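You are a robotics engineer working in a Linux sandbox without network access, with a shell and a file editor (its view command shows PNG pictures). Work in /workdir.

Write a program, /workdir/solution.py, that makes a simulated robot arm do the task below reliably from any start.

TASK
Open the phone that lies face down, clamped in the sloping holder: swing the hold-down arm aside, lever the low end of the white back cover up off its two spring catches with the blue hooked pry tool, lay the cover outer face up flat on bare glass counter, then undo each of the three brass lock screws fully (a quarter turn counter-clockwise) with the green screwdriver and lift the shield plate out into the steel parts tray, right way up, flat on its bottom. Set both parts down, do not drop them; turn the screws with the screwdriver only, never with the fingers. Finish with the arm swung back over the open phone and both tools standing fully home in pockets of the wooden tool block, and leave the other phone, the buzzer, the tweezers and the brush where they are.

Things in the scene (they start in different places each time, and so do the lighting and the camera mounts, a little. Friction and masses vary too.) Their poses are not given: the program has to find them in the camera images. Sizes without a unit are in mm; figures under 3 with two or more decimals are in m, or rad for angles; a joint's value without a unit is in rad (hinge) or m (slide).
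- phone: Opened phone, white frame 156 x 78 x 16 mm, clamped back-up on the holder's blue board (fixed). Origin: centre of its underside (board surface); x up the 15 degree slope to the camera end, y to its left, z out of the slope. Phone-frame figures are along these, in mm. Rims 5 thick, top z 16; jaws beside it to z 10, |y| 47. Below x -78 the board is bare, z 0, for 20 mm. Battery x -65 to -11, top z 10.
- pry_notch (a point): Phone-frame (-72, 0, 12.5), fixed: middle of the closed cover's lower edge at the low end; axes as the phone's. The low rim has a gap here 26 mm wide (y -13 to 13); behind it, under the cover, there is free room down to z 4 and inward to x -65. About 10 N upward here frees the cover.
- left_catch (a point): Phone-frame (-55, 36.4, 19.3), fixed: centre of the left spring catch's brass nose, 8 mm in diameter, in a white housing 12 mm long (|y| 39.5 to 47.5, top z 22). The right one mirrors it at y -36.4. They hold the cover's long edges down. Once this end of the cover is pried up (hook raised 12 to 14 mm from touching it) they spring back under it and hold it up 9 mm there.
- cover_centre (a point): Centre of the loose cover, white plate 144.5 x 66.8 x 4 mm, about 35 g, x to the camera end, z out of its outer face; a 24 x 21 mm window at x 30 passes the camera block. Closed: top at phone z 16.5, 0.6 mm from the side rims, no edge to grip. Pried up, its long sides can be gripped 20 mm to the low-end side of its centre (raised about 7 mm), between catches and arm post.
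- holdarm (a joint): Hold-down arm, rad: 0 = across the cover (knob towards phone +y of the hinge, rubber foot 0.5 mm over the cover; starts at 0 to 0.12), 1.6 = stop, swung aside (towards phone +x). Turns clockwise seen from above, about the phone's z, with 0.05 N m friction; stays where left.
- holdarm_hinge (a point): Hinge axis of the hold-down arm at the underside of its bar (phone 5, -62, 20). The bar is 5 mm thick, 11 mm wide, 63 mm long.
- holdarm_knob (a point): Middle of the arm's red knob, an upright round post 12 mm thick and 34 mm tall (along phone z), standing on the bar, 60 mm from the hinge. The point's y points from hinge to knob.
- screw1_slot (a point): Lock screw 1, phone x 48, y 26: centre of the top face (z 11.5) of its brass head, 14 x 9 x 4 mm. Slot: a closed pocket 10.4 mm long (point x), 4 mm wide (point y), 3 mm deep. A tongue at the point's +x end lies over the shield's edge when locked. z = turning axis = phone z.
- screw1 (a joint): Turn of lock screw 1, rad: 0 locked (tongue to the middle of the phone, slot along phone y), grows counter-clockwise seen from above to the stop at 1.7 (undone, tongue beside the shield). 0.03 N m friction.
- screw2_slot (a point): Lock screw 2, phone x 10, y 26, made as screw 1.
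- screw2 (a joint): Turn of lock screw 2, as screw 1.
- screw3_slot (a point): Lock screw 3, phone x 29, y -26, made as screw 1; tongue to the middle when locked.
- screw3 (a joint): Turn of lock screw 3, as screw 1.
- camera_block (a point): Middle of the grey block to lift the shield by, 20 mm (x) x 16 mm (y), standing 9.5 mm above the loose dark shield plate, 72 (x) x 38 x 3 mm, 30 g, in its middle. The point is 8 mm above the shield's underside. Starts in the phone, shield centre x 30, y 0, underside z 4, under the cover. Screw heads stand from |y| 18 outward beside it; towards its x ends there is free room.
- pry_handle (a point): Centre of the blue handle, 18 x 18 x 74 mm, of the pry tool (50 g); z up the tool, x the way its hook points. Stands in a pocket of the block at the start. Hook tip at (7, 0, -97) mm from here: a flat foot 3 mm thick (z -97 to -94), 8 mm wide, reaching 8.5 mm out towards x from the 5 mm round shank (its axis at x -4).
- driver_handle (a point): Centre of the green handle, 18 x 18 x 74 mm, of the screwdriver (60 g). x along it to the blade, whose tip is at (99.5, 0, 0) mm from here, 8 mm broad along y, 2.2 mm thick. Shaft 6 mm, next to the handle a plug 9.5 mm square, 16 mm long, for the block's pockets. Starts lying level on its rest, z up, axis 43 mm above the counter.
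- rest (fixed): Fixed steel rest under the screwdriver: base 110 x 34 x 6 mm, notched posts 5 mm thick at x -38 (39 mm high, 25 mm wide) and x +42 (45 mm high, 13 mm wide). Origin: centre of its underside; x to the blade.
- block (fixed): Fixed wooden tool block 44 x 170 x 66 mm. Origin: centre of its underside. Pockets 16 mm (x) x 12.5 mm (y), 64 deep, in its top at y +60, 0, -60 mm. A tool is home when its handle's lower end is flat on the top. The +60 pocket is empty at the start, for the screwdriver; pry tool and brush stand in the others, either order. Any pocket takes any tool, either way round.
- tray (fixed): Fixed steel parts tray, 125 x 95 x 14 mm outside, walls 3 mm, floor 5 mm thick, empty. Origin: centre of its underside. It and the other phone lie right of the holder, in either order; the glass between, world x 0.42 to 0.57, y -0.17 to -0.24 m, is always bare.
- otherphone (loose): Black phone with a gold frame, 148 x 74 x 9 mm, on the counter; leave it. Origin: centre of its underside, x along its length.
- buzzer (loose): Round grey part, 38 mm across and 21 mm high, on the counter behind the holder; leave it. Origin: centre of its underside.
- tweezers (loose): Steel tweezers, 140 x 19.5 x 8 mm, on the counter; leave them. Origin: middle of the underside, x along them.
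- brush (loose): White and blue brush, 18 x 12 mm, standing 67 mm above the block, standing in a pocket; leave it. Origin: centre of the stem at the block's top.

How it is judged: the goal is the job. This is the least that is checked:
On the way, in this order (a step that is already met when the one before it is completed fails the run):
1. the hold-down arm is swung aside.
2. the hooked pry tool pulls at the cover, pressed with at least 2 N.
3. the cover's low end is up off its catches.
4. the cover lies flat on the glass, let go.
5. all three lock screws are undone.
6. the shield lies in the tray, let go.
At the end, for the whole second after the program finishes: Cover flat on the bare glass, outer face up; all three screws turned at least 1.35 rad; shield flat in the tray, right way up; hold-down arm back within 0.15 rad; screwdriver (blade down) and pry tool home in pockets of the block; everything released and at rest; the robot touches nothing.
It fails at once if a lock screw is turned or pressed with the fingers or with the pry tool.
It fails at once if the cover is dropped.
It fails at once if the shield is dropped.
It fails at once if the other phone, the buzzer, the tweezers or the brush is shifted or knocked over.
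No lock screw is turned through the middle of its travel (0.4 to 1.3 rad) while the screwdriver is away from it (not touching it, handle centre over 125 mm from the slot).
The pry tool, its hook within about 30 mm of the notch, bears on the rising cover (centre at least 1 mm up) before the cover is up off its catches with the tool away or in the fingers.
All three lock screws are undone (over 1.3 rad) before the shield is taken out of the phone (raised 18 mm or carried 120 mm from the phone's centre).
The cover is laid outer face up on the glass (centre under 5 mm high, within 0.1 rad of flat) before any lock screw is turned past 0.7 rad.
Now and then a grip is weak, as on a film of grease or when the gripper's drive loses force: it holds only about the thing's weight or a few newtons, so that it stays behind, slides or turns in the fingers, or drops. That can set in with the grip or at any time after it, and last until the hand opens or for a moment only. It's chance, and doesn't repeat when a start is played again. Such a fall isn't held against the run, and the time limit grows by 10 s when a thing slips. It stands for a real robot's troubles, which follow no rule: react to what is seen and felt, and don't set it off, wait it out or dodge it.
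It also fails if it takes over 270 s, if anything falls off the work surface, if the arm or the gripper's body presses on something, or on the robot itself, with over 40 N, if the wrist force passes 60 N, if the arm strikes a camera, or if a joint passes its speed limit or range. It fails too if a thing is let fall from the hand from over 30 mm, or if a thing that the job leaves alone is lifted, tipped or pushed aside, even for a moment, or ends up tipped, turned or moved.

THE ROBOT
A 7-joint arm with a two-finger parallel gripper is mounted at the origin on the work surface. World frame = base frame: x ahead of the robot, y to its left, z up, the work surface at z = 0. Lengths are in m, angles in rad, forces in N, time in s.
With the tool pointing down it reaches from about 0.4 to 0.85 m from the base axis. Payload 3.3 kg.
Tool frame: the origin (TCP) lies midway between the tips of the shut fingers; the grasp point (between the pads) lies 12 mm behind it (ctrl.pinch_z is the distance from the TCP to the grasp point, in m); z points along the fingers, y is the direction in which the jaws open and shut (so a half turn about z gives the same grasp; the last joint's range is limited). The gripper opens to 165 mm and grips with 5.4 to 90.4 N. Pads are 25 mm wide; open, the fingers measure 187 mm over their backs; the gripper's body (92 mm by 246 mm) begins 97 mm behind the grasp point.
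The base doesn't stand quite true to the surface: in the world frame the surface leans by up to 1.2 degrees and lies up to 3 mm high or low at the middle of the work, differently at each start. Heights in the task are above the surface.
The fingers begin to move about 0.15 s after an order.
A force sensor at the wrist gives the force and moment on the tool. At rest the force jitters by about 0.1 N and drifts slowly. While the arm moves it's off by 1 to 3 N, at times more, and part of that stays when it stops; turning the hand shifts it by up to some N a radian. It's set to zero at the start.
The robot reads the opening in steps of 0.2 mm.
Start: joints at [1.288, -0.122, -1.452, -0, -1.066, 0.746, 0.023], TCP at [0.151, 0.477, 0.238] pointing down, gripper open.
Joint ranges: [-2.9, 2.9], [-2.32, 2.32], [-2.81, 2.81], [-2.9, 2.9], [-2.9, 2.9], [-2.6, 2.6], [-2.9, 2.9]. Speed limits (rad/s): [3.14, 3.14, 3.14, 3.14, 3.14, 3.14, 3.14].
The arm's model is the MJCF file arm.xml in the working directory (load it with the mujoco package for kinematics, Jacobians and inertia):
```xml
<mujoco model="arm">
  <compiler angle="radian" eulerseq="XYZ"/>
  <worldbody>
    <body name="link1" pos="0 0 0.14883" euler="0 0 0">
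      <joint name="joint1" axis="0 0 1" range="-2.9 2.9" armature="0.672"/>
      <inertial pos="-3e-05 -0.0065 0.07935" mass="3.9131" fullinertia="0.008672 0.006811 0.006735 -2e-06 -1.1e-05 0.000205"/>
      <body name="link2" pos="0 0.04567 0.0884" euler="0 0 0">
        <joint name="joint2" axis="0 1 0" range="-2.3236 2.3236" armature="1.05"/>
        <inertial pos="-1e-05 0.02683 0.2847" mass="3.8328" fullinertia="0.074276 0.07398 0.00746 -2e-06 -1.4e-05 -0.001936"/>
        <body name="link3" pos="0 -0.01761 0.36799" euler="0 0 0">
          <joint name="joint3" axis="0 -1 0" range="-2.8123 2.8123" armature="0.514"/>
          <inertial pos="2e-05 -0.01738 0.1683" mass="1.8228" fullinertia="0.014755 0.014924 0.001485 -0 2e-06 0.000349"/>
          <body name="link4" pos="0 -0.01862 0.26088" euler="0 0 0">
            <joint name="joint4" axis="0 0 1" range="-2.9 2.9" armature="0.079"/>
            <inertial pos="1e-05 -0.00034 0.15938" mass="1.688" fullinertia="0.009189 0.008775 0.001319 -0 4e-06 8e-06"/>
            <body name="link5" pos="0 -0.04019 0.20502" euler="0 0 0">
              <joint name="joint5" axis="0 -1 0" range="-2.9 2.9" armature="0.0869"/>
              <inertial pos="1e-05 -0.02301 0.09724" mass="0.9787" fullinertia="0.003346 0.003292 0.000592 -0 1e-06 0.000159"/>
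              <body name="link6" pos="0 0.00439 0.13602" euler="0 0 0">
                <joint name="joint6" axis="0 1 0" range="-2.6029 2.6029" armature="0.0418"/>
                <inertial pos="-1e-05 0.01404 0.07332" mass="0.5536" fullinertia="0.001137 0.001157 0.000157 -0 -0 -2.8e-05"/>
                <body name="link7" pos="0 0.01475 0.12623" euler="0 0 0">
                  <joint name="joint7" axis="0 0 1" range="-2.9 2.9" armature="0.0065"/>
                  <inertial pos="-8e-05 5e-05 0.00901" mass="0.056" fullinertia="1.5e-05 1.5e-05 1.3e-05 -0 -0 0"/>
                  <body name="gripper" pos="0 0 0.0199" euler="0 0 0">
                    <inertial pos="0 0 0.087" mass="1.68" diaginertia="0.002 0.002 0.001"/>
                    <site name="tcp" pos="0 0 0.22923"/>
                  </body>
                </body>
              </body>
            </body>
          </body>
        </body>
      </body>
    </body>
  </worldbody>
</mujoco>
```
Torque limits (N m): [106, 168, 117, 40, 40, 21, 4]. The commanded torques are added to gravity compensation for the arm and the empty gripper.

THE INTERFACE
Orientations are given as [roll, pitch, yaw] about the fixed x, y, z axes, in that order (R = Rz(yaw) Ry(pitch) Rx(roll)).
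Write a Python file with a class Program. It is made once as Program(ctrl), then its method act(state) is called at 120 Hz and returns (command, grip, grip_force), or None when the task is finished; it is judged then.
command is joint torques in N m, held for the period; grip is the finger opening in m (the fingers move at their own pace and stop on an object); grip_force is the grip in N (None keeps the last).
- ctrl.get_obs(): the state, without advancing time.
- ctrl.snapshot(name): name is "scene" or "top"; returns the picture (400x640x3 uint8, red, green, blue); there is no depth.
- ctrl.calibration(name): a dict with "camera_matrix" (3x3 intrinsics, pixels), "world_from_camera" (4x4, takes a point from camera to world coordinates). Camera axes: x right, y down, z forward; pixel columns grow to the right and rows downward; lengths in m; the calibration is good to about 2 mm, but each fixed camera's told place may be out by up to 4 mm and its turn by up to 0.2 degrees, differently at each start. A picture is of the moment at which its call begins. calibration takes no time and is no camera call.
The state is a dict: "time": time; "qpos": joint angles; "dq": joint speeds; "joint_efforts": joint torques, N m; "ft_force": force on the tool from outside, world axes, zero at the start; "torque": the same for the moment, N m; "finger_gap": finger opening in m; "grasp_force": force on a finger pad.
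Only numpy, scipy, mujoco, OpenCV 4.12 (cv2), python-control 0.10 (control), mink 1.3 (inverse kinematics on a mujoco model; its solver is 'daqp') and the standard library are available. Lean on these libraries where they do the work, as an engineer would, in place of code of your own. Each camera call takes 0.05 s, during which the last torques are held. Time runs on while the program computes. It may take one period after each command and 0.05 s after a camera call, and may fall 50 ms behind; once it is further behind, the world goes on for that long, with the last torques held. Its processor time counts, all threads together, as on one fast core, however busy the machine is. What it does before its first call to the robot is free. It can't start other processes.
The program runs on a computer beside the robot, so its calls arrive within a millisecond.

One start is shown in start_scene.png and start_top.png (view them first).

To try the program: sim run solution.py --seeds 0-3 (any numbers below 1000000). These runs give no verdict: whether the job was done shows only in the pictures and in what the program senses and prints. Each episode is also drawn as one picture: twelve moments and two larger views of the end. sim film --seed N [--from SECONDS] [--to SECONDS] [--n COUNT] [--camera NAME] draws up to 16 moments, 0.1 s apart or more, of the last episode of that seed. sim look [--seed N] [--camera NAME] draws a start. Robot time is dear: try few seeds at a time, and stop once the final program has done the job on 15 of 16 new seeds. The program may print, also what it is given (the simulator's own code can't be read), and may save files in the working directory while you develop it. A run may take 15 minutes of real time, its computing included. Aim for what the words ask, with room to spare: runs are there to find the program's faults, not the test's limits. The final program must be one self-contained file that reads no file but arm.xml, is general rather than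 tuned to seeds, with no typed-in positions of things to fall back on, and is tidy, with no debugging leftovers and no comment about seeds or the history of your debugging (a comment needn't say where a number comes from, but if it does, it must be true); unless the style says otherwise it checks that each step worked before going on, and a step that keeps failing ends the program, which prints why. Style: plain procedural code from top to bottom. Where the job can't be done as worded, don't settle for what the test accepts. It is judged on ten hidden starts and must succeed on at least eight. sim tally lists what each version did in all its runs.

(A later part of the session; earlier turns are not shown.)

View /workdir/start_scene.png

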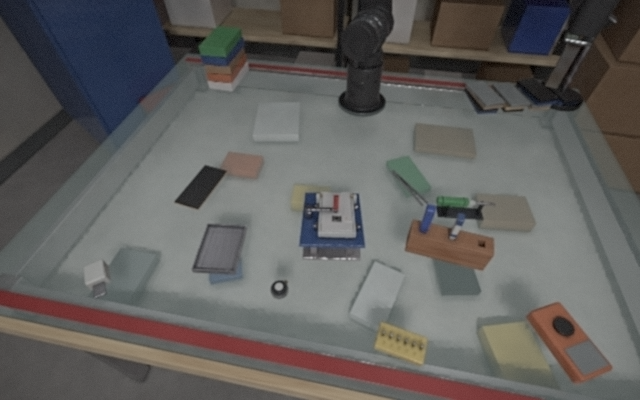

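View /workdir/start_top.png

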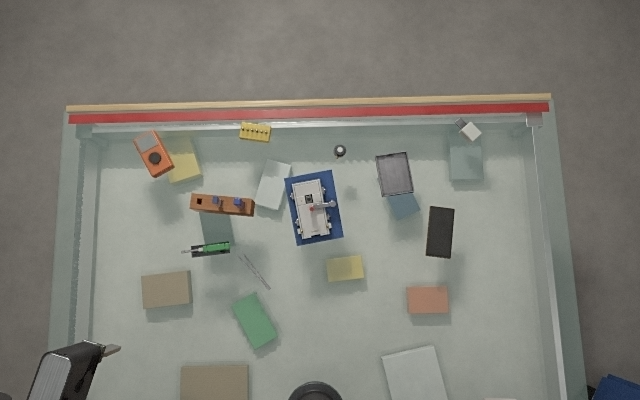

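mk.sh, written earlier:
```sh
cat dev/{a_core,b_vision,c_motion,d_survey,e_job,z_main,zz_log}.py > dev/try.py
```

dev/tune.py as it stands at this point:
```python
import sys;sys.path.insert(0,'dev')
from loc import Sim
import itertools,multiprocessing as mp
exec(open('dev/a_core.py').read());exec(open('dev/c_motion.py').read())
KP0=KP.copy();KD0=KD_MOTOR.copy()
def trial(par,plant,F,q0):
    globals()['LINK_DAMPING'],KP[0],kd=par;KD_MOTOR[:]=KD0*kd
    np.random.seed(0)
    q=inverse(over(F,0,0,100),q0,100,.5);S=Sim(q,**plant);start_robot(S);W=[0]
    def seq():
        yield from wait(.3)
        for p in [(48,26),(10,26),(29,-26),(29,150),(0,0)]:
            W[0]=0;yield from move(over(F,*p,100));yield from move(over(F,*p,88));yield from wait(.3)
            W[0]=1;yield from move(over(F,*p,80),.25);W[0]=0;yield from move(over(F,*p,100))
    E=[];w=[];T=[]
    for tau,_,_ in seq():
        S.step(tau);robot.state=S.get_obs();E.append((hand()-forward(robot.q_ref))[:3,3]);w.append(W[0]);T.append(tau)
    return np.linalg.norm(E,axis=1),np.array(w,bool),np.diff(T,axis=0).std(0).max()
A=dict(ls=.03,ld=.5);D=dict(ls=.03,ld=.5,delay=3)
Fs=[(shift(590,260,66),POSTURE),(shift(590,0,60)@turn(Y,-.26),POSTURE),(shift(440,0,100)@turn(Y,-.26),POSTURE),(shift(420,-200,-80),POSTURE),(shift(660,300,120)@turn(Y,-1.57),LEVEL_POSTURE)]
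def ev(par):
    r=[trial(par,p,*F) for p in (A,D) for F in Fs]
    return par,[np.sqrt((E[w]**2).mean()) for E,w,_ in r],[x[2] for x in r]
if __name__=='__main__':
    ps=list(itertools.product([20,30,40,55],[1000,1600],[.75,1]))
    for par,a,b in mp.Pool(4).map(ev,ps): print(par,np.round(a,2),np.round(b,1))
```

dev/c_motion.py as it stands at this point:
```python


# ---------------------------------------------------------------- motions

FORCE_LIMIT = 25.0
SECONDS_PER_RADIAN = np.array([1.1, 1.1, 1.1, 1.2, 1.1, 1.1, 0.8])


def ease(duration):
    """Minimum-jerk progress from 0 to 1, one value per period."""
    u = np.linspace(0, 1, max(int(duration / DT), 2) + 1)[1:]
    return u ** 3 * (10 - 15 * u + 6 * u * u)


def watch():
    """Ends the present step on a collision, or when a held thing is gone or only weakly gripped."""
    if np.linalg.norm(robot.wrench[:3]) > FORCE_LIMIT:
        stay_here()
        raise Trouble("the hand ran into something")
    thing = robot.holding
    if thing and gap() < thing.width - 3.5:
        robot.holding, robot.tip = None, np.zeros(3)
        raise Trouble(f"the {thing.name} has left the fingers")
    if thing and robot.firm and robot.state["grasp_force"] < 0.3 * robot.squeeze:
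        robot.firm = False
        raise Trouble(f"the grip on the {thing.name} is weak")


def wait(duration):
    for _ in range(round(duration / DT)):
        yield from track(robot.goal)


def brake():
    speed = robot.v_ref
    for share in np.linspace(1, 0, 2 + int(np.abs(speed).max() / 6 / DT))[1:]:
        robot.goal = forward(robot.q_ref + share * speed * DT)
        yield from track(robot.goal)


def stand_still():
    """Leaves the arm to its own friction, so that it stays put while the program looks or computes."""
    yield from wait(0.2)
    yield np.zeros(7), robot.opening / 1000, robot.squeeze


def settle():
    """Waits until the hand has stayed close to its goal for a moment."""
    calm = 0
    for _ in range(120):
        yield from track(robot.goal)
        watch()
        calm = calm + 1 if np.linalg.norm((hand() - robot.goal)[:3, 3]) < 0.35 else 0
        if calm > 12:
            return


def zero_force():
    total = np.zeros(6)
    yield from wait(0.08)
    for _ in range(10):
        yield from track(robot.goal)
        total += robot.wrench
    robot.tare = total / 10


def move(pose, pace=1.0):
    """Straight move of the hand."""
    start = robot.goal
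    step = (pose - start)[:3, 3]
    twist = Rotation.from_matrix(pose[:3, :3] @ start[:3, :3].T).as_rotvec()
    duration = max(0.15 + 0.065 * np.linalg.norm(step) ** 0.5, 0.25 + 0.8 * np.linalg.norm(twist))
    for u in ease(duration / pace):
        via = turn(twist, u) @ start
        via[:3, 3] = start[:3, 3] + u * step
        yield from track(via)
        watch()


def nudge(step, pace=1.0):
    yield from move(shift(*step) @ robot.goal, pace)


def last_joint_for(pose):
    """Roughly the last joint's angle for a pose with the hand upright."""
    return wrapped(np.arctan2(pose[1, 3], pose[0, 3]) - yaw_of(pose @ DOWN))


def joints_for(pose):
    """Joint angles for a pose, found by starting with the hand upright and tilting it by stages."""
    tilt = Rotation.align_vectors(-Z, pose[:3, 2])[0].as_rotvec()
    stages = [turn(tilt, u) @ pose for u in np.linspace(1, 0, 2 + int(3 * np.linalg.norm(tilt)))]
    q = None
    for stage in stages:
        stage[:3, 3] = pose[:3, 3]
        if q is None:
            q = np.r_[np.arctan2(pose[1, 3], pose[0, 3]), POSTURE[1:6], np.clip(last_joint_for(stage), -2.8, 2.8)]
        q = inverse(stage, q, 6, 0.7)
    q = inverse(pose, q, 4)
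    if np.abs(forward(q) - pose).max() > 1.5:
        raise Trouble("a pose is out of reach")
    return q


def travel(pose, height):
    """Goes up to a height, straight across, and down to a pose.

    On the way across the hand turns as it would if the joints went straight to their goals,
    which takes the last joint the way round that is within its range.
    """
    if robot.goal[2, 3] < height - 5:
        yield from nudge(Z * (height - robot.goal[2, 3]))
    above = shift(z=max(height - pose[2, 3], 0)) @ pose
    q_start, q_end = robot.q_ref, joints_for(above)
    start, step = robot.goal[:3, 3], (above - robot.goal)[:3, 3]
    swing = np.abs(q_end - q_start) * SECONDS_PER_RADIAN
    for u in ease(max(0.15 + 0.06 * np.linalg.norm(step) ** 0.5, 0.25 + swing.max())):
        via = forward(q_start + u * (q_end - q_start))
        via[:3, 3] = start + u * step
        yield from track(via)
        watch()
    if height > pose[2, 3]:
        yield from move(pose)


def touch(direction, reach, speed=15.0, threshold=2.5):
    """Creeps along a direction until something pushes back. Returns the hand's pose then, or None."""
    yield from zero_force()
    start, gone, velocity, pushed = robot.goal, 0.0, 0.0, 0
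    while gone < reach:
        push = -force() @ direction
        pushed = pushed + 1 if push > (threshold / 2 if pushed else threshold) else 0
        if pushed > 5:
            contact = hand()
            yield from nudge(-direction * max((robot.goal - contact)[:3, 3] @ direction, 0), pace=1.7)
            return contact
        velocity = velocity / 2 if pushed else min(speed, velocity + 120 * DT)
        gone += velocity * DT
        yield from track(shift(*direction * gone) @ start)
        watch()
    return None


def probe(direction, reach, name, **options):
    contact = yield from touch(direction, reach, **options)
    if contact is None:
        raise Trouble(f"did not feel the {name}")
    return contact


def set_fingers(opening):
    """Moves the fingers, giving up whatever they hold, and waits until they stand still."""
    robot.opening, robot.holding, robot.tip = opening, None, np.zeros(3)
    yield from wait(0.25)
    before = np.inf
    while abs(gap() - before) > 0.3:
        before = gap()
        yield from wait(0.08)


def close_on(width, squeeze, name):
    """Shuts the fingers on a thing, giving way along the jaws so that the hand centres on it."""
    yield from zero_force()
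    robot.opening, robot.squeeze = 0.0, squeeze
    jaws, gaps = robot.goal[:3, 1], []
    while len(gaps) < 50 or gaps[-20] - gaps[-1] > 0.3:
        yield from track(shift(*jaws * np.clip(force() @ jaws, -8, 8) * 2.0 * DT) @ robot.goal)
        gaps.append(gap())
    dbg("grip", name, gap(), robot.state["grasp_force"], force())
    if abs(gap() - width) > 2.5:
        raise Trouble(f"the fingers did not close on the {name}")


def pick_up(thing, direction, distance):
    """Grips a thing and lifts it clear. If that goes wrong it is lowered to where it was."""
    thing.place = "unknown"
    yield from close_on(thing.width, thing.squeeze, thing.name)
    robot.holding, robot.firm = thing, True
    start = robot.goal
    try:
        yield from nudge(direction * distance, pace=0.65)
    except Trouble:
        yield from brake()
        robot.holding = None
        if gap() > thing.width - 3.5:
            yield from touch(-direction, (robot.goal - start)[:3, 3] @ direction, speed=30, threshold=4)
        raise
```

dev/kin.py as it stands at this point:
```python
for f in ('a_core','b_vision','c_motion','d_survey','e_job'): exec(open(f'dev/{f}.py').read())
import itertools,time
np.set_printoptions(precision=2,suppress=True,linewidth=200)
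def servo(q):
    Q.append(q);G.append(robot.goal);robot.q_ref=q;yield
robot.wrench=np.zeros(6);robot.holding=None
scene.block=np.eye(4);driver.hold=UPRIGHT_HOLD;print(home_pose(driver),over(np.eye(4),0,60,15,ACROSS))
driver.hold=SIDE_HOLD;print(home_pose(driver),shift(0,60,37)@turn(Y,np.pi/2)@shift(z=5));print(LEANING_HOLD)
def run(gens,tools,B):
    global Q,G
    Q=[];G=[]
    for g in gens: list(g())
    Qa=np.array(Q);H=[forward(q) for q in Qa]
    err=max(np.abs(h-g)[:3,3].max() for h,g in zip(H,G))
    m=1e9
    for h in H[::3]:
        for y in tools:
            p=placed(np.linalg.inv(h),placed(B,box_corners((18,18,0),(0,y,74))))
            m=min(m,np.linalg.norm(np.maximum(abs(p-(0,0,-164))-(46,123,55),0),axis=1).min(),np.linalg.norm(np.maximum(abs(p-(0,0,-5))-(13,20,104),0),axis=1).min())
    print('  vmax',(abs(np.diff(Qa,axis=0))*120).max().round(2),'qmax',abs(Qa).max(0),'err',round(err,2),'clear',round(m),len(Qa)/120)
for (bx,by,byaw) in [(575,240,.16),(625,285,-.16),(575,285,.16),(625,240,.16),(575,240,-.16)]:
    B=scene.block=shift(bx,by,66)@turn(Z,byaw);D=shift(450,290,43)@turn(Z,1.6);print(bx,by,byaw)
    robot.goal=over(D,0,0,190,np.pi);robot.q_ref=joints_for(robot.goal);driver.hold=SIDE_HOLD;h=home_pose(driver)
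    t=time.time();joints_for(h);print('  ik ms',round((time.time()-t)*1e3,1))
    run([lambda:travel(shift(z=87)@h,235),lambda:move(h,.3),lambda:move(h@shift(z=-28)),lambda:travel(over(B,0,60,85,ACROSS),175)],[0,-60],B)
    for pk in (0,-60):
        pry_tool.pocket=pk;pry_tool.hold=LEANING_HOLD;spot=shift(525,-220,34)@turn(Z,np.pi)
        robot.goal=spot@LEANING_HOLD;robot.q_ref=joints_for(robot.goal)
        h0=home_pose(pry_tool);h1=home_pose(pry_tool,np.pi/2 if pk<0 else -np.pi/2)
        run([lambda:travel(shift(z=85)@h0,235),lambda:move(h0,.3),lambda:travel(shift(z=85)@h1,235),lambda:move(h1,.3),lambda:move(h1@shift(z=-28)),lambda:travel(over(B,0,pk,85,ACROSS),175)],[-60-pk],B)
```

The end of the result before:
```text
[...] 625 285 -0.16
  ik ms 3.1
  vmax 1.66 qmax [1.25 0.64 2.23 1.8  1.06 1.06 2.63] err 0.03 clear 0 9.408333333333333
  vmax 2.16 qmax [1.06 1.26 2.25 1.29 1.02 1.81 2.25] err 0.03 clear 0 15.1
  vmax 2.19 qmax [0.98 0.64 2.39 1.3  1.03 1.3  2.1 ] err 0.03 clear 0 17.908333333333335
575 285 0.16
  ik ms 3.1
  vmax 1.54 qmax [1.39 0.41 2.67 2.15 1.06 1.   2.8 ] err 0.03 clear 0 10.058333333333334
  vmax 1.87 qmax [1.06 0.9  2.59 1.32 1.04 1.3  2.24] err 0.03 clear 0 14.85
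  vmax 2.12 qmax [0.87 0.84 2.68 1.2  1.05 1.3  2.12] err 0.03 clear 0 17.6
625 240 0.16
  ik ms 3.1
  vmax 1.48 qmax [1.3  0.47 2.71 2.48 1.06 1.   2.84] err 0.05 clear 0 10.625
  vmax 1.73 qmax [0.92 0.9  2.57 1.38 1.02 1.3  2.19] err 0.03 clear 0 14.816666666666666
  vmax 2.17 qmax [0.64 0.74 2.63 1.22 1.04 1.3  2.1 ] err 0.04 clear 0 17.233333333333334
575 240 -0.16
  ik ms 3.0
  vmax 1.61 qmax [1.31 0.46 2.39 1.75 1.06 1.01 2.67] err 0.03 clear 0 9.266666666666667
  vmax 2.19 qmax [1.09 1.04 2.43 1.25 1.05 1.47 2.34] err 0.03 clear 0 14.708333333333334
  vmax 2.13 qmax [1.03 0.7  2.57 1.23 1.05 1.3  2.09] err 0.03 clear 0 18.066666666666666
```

```bash
cd /workdir; sed -i 's/abs(p-(0,0,-5))-(13,20,104)/abs(p-(0,0,-55))-(13,20,55)/' dev/kin.py; python dev/kin.py | grep -o 'clear.*' | tr '\n' ';'
python - <<'E'
s=open('dev/c_motion.py').read()
s=s.replace('min(speed, velocity + 120 * DT)','min(speed, velocity + 120 * DT, 2 + (240 * (reach - gone)) ** 0.5)')
open('dev/c_motion.py','w').write(s)
E
cat > dev/st.py <<'E'
import pickle,sys,numpy as np
from scipy.ndimage import uniform_filter1d as uf
for n in sys.argv[1:]:
    L,M,I,S=pickle.load(open(f'data/run_{n}.pkl','rb'));z=S['phone'][:3,2]
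    for a,b in zip([t for t,l in M if l=='prystart'],[t for t,l in M if l=='pried']):
        s=L[(L[:,0]>a)&(L[:,0]<b)];f=-uf(s[:,29:32]@z,5);print(n,'pry peak %.1f, >2N for %.2f s'%(f.max(),(f>2).sum()/120))
E
bash dev/mk.sh; sim run dev/try.py --seeds 2-3
```

```text
clear 31 10.066666666666666;clear 31 14.841666666666667;clear 31 17.45;clear 31 9.408333333333333;clear 31 15.1;clear 31 17.908333333333335;clear 31 10.058333333333334;clear 31 14.85;clear 31 17.6;clear 31 10.625;clear 31 14.816666666666666;clear 31 17.233333333333334;clear 31 9.266666666666667;clear 31 14.708333333333334;clear 31 18.066666666666666;seed 2: ran (106.93 s, 0.13 s of it while the program computed)
  peaks (forces smoothed over 0.04 s; joint_speed as a share of its limit): {'wrist_N': 9.06, 'joint_speed': 0.68}
  printed:
    26.4 survey [   0.37    1.39   99.99 -202.96] [-5.18 -1.37 -0.05] [-0.19  0.34 -0.14] 51.813 0.036 0.0
    30.4 grip knob 11.532 8.0 [-0.46  0.17  1.25]
    37.6 grip pry tool 17.67 70.0 [0.02 0.01 1.41]
    39 s, pry_cover: the grip on the pry tool is weak
    45.9 grip pry tool 18.042 7.998 [ 0.03 -0.03  0.71]
    50.4 grip pry tool 18.042 7.999 [ 0.08 -0.18  1.01]
    54.3 seat 73.835
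    56.8 grip pry tool 17.67 70.0 [ 0.01 -0.03  1.  ]
    62.1 tip 2 0.24
    64.0 notch -71.681
    64.4 prystart
    66.9 pried
    69.2 tip 2 0.012
    75.6 lower pry tool [-0. -0. -0.] 0.069
    81.3 grip cover 65.844 34.998 [-0.11  0.27  0.16]
    85.8 cover down [-22.02  -0.21   0.17]
    90.0 cover seen [-1. -2. -0.] -0.0
    93.6 grip screwdriver 17.67 71.693 [-1.01 -0.94  5.84]
    94 s, stow: the grip on the screwdriver is weak
    97 s, stow: cannot see the screwdriver
    99 s, stow: cannot see the screwdriver
    101 s, stow: cannot see the screwdriver
    103 s, stow: cannot see the screwdriver
    105 s, stow: cannot see the screwdriver
    Giving up, stow keeps failing: cannot see the screwdriver
    log data/run_81798.pkl
seed 3: ran (157.54 s, 0.24 s of it while the program computed)
  peaks (forces smoothed over 0.04 s; joint_speed as a share of its limit): {'wrist_N': 6.93, 'joint_speed': 0.69}
  printed:
    27.0 survey [    1.97     0.58    99.98 -1313.31] [-0.76  1.6  -0.02] [-0.16  0.29 -0.19] 51.773 0.112 -60.0
    30.9 grip knob 11.532 8.0 [-1.16 -0.07  2.77]
    37.8 grip pry tool 17.67 70.0 [-0.13  0.23  0.56]
    43.1 tip 2 0.21
    45.0 notch -71.691
    45.4 prystart
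    47.9 pried
    50.2 tip 2 0.011
    57.4 lower pry tool [ 0. -0. -0.] 0.07
    62.8 grip cover 65.844 35.0 [-0.02  0.08  0.42]
    67.3 cover down [-22.21  -0.08   0.14]
    71.5 cover seen [-0.16 -1.23  0.  ] -0.034
    75.2 grip screwdriver 17.67 71.177 [-1.44 -0.74  4.93]
    83.8 lower screwdriver [0. 0. 0.] 0.992
    89.8 grip screwdriver 17.67 70.0 [0.   0.05 0.18]
    95.3 tip 2 -0.134
    96.9 tip 0 0.208
    99.7 tip 1 0.203
    102.9 slot [47.88 26.5   8.61]
    102.9 start
    106.4 spun 2.325 [-0.4  -0.56 -0.2 ] 0.021 [ 0.06 -0.37  5.42]
    111.5 slot [10.07 25.91  8.56]
    111.5 start
    115.0 spun 2.33 [ 0.46  0.18 -0.1 ] 0.02 [-0.23  0.55  6.32]
    120.3 slot [ 29.11 -25.9    8.58]
    120.3 start
    123.8 spun 2.313 [ 0.19 -0.17 -0.14] 0.021 [0.11 0.05 5.88]
    131.8 lower screwdriver [ 0. -0. -0.] -0.094
    137.2 grip shield 19.53 35.0 [-0.4   0.26  1.44]
    142.2 shield down [-0.35 -0.1   2.42]
    146.4 shield score 0.783
    146.4 shield seen [ 0.68 -0.82  7.  ] -0.0
    149.7 grip knob 11.532 8.0 [-0.36  0.26  0.62]
    155.9 arm seen 0.044
    Done.
    log data/run_64300.pkl
seed 2 drawn, picture: /workdir/pics/film_22_2.png
seed 3 drawn, picture: /workdir/pics/film_22_3.png
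2 run
```

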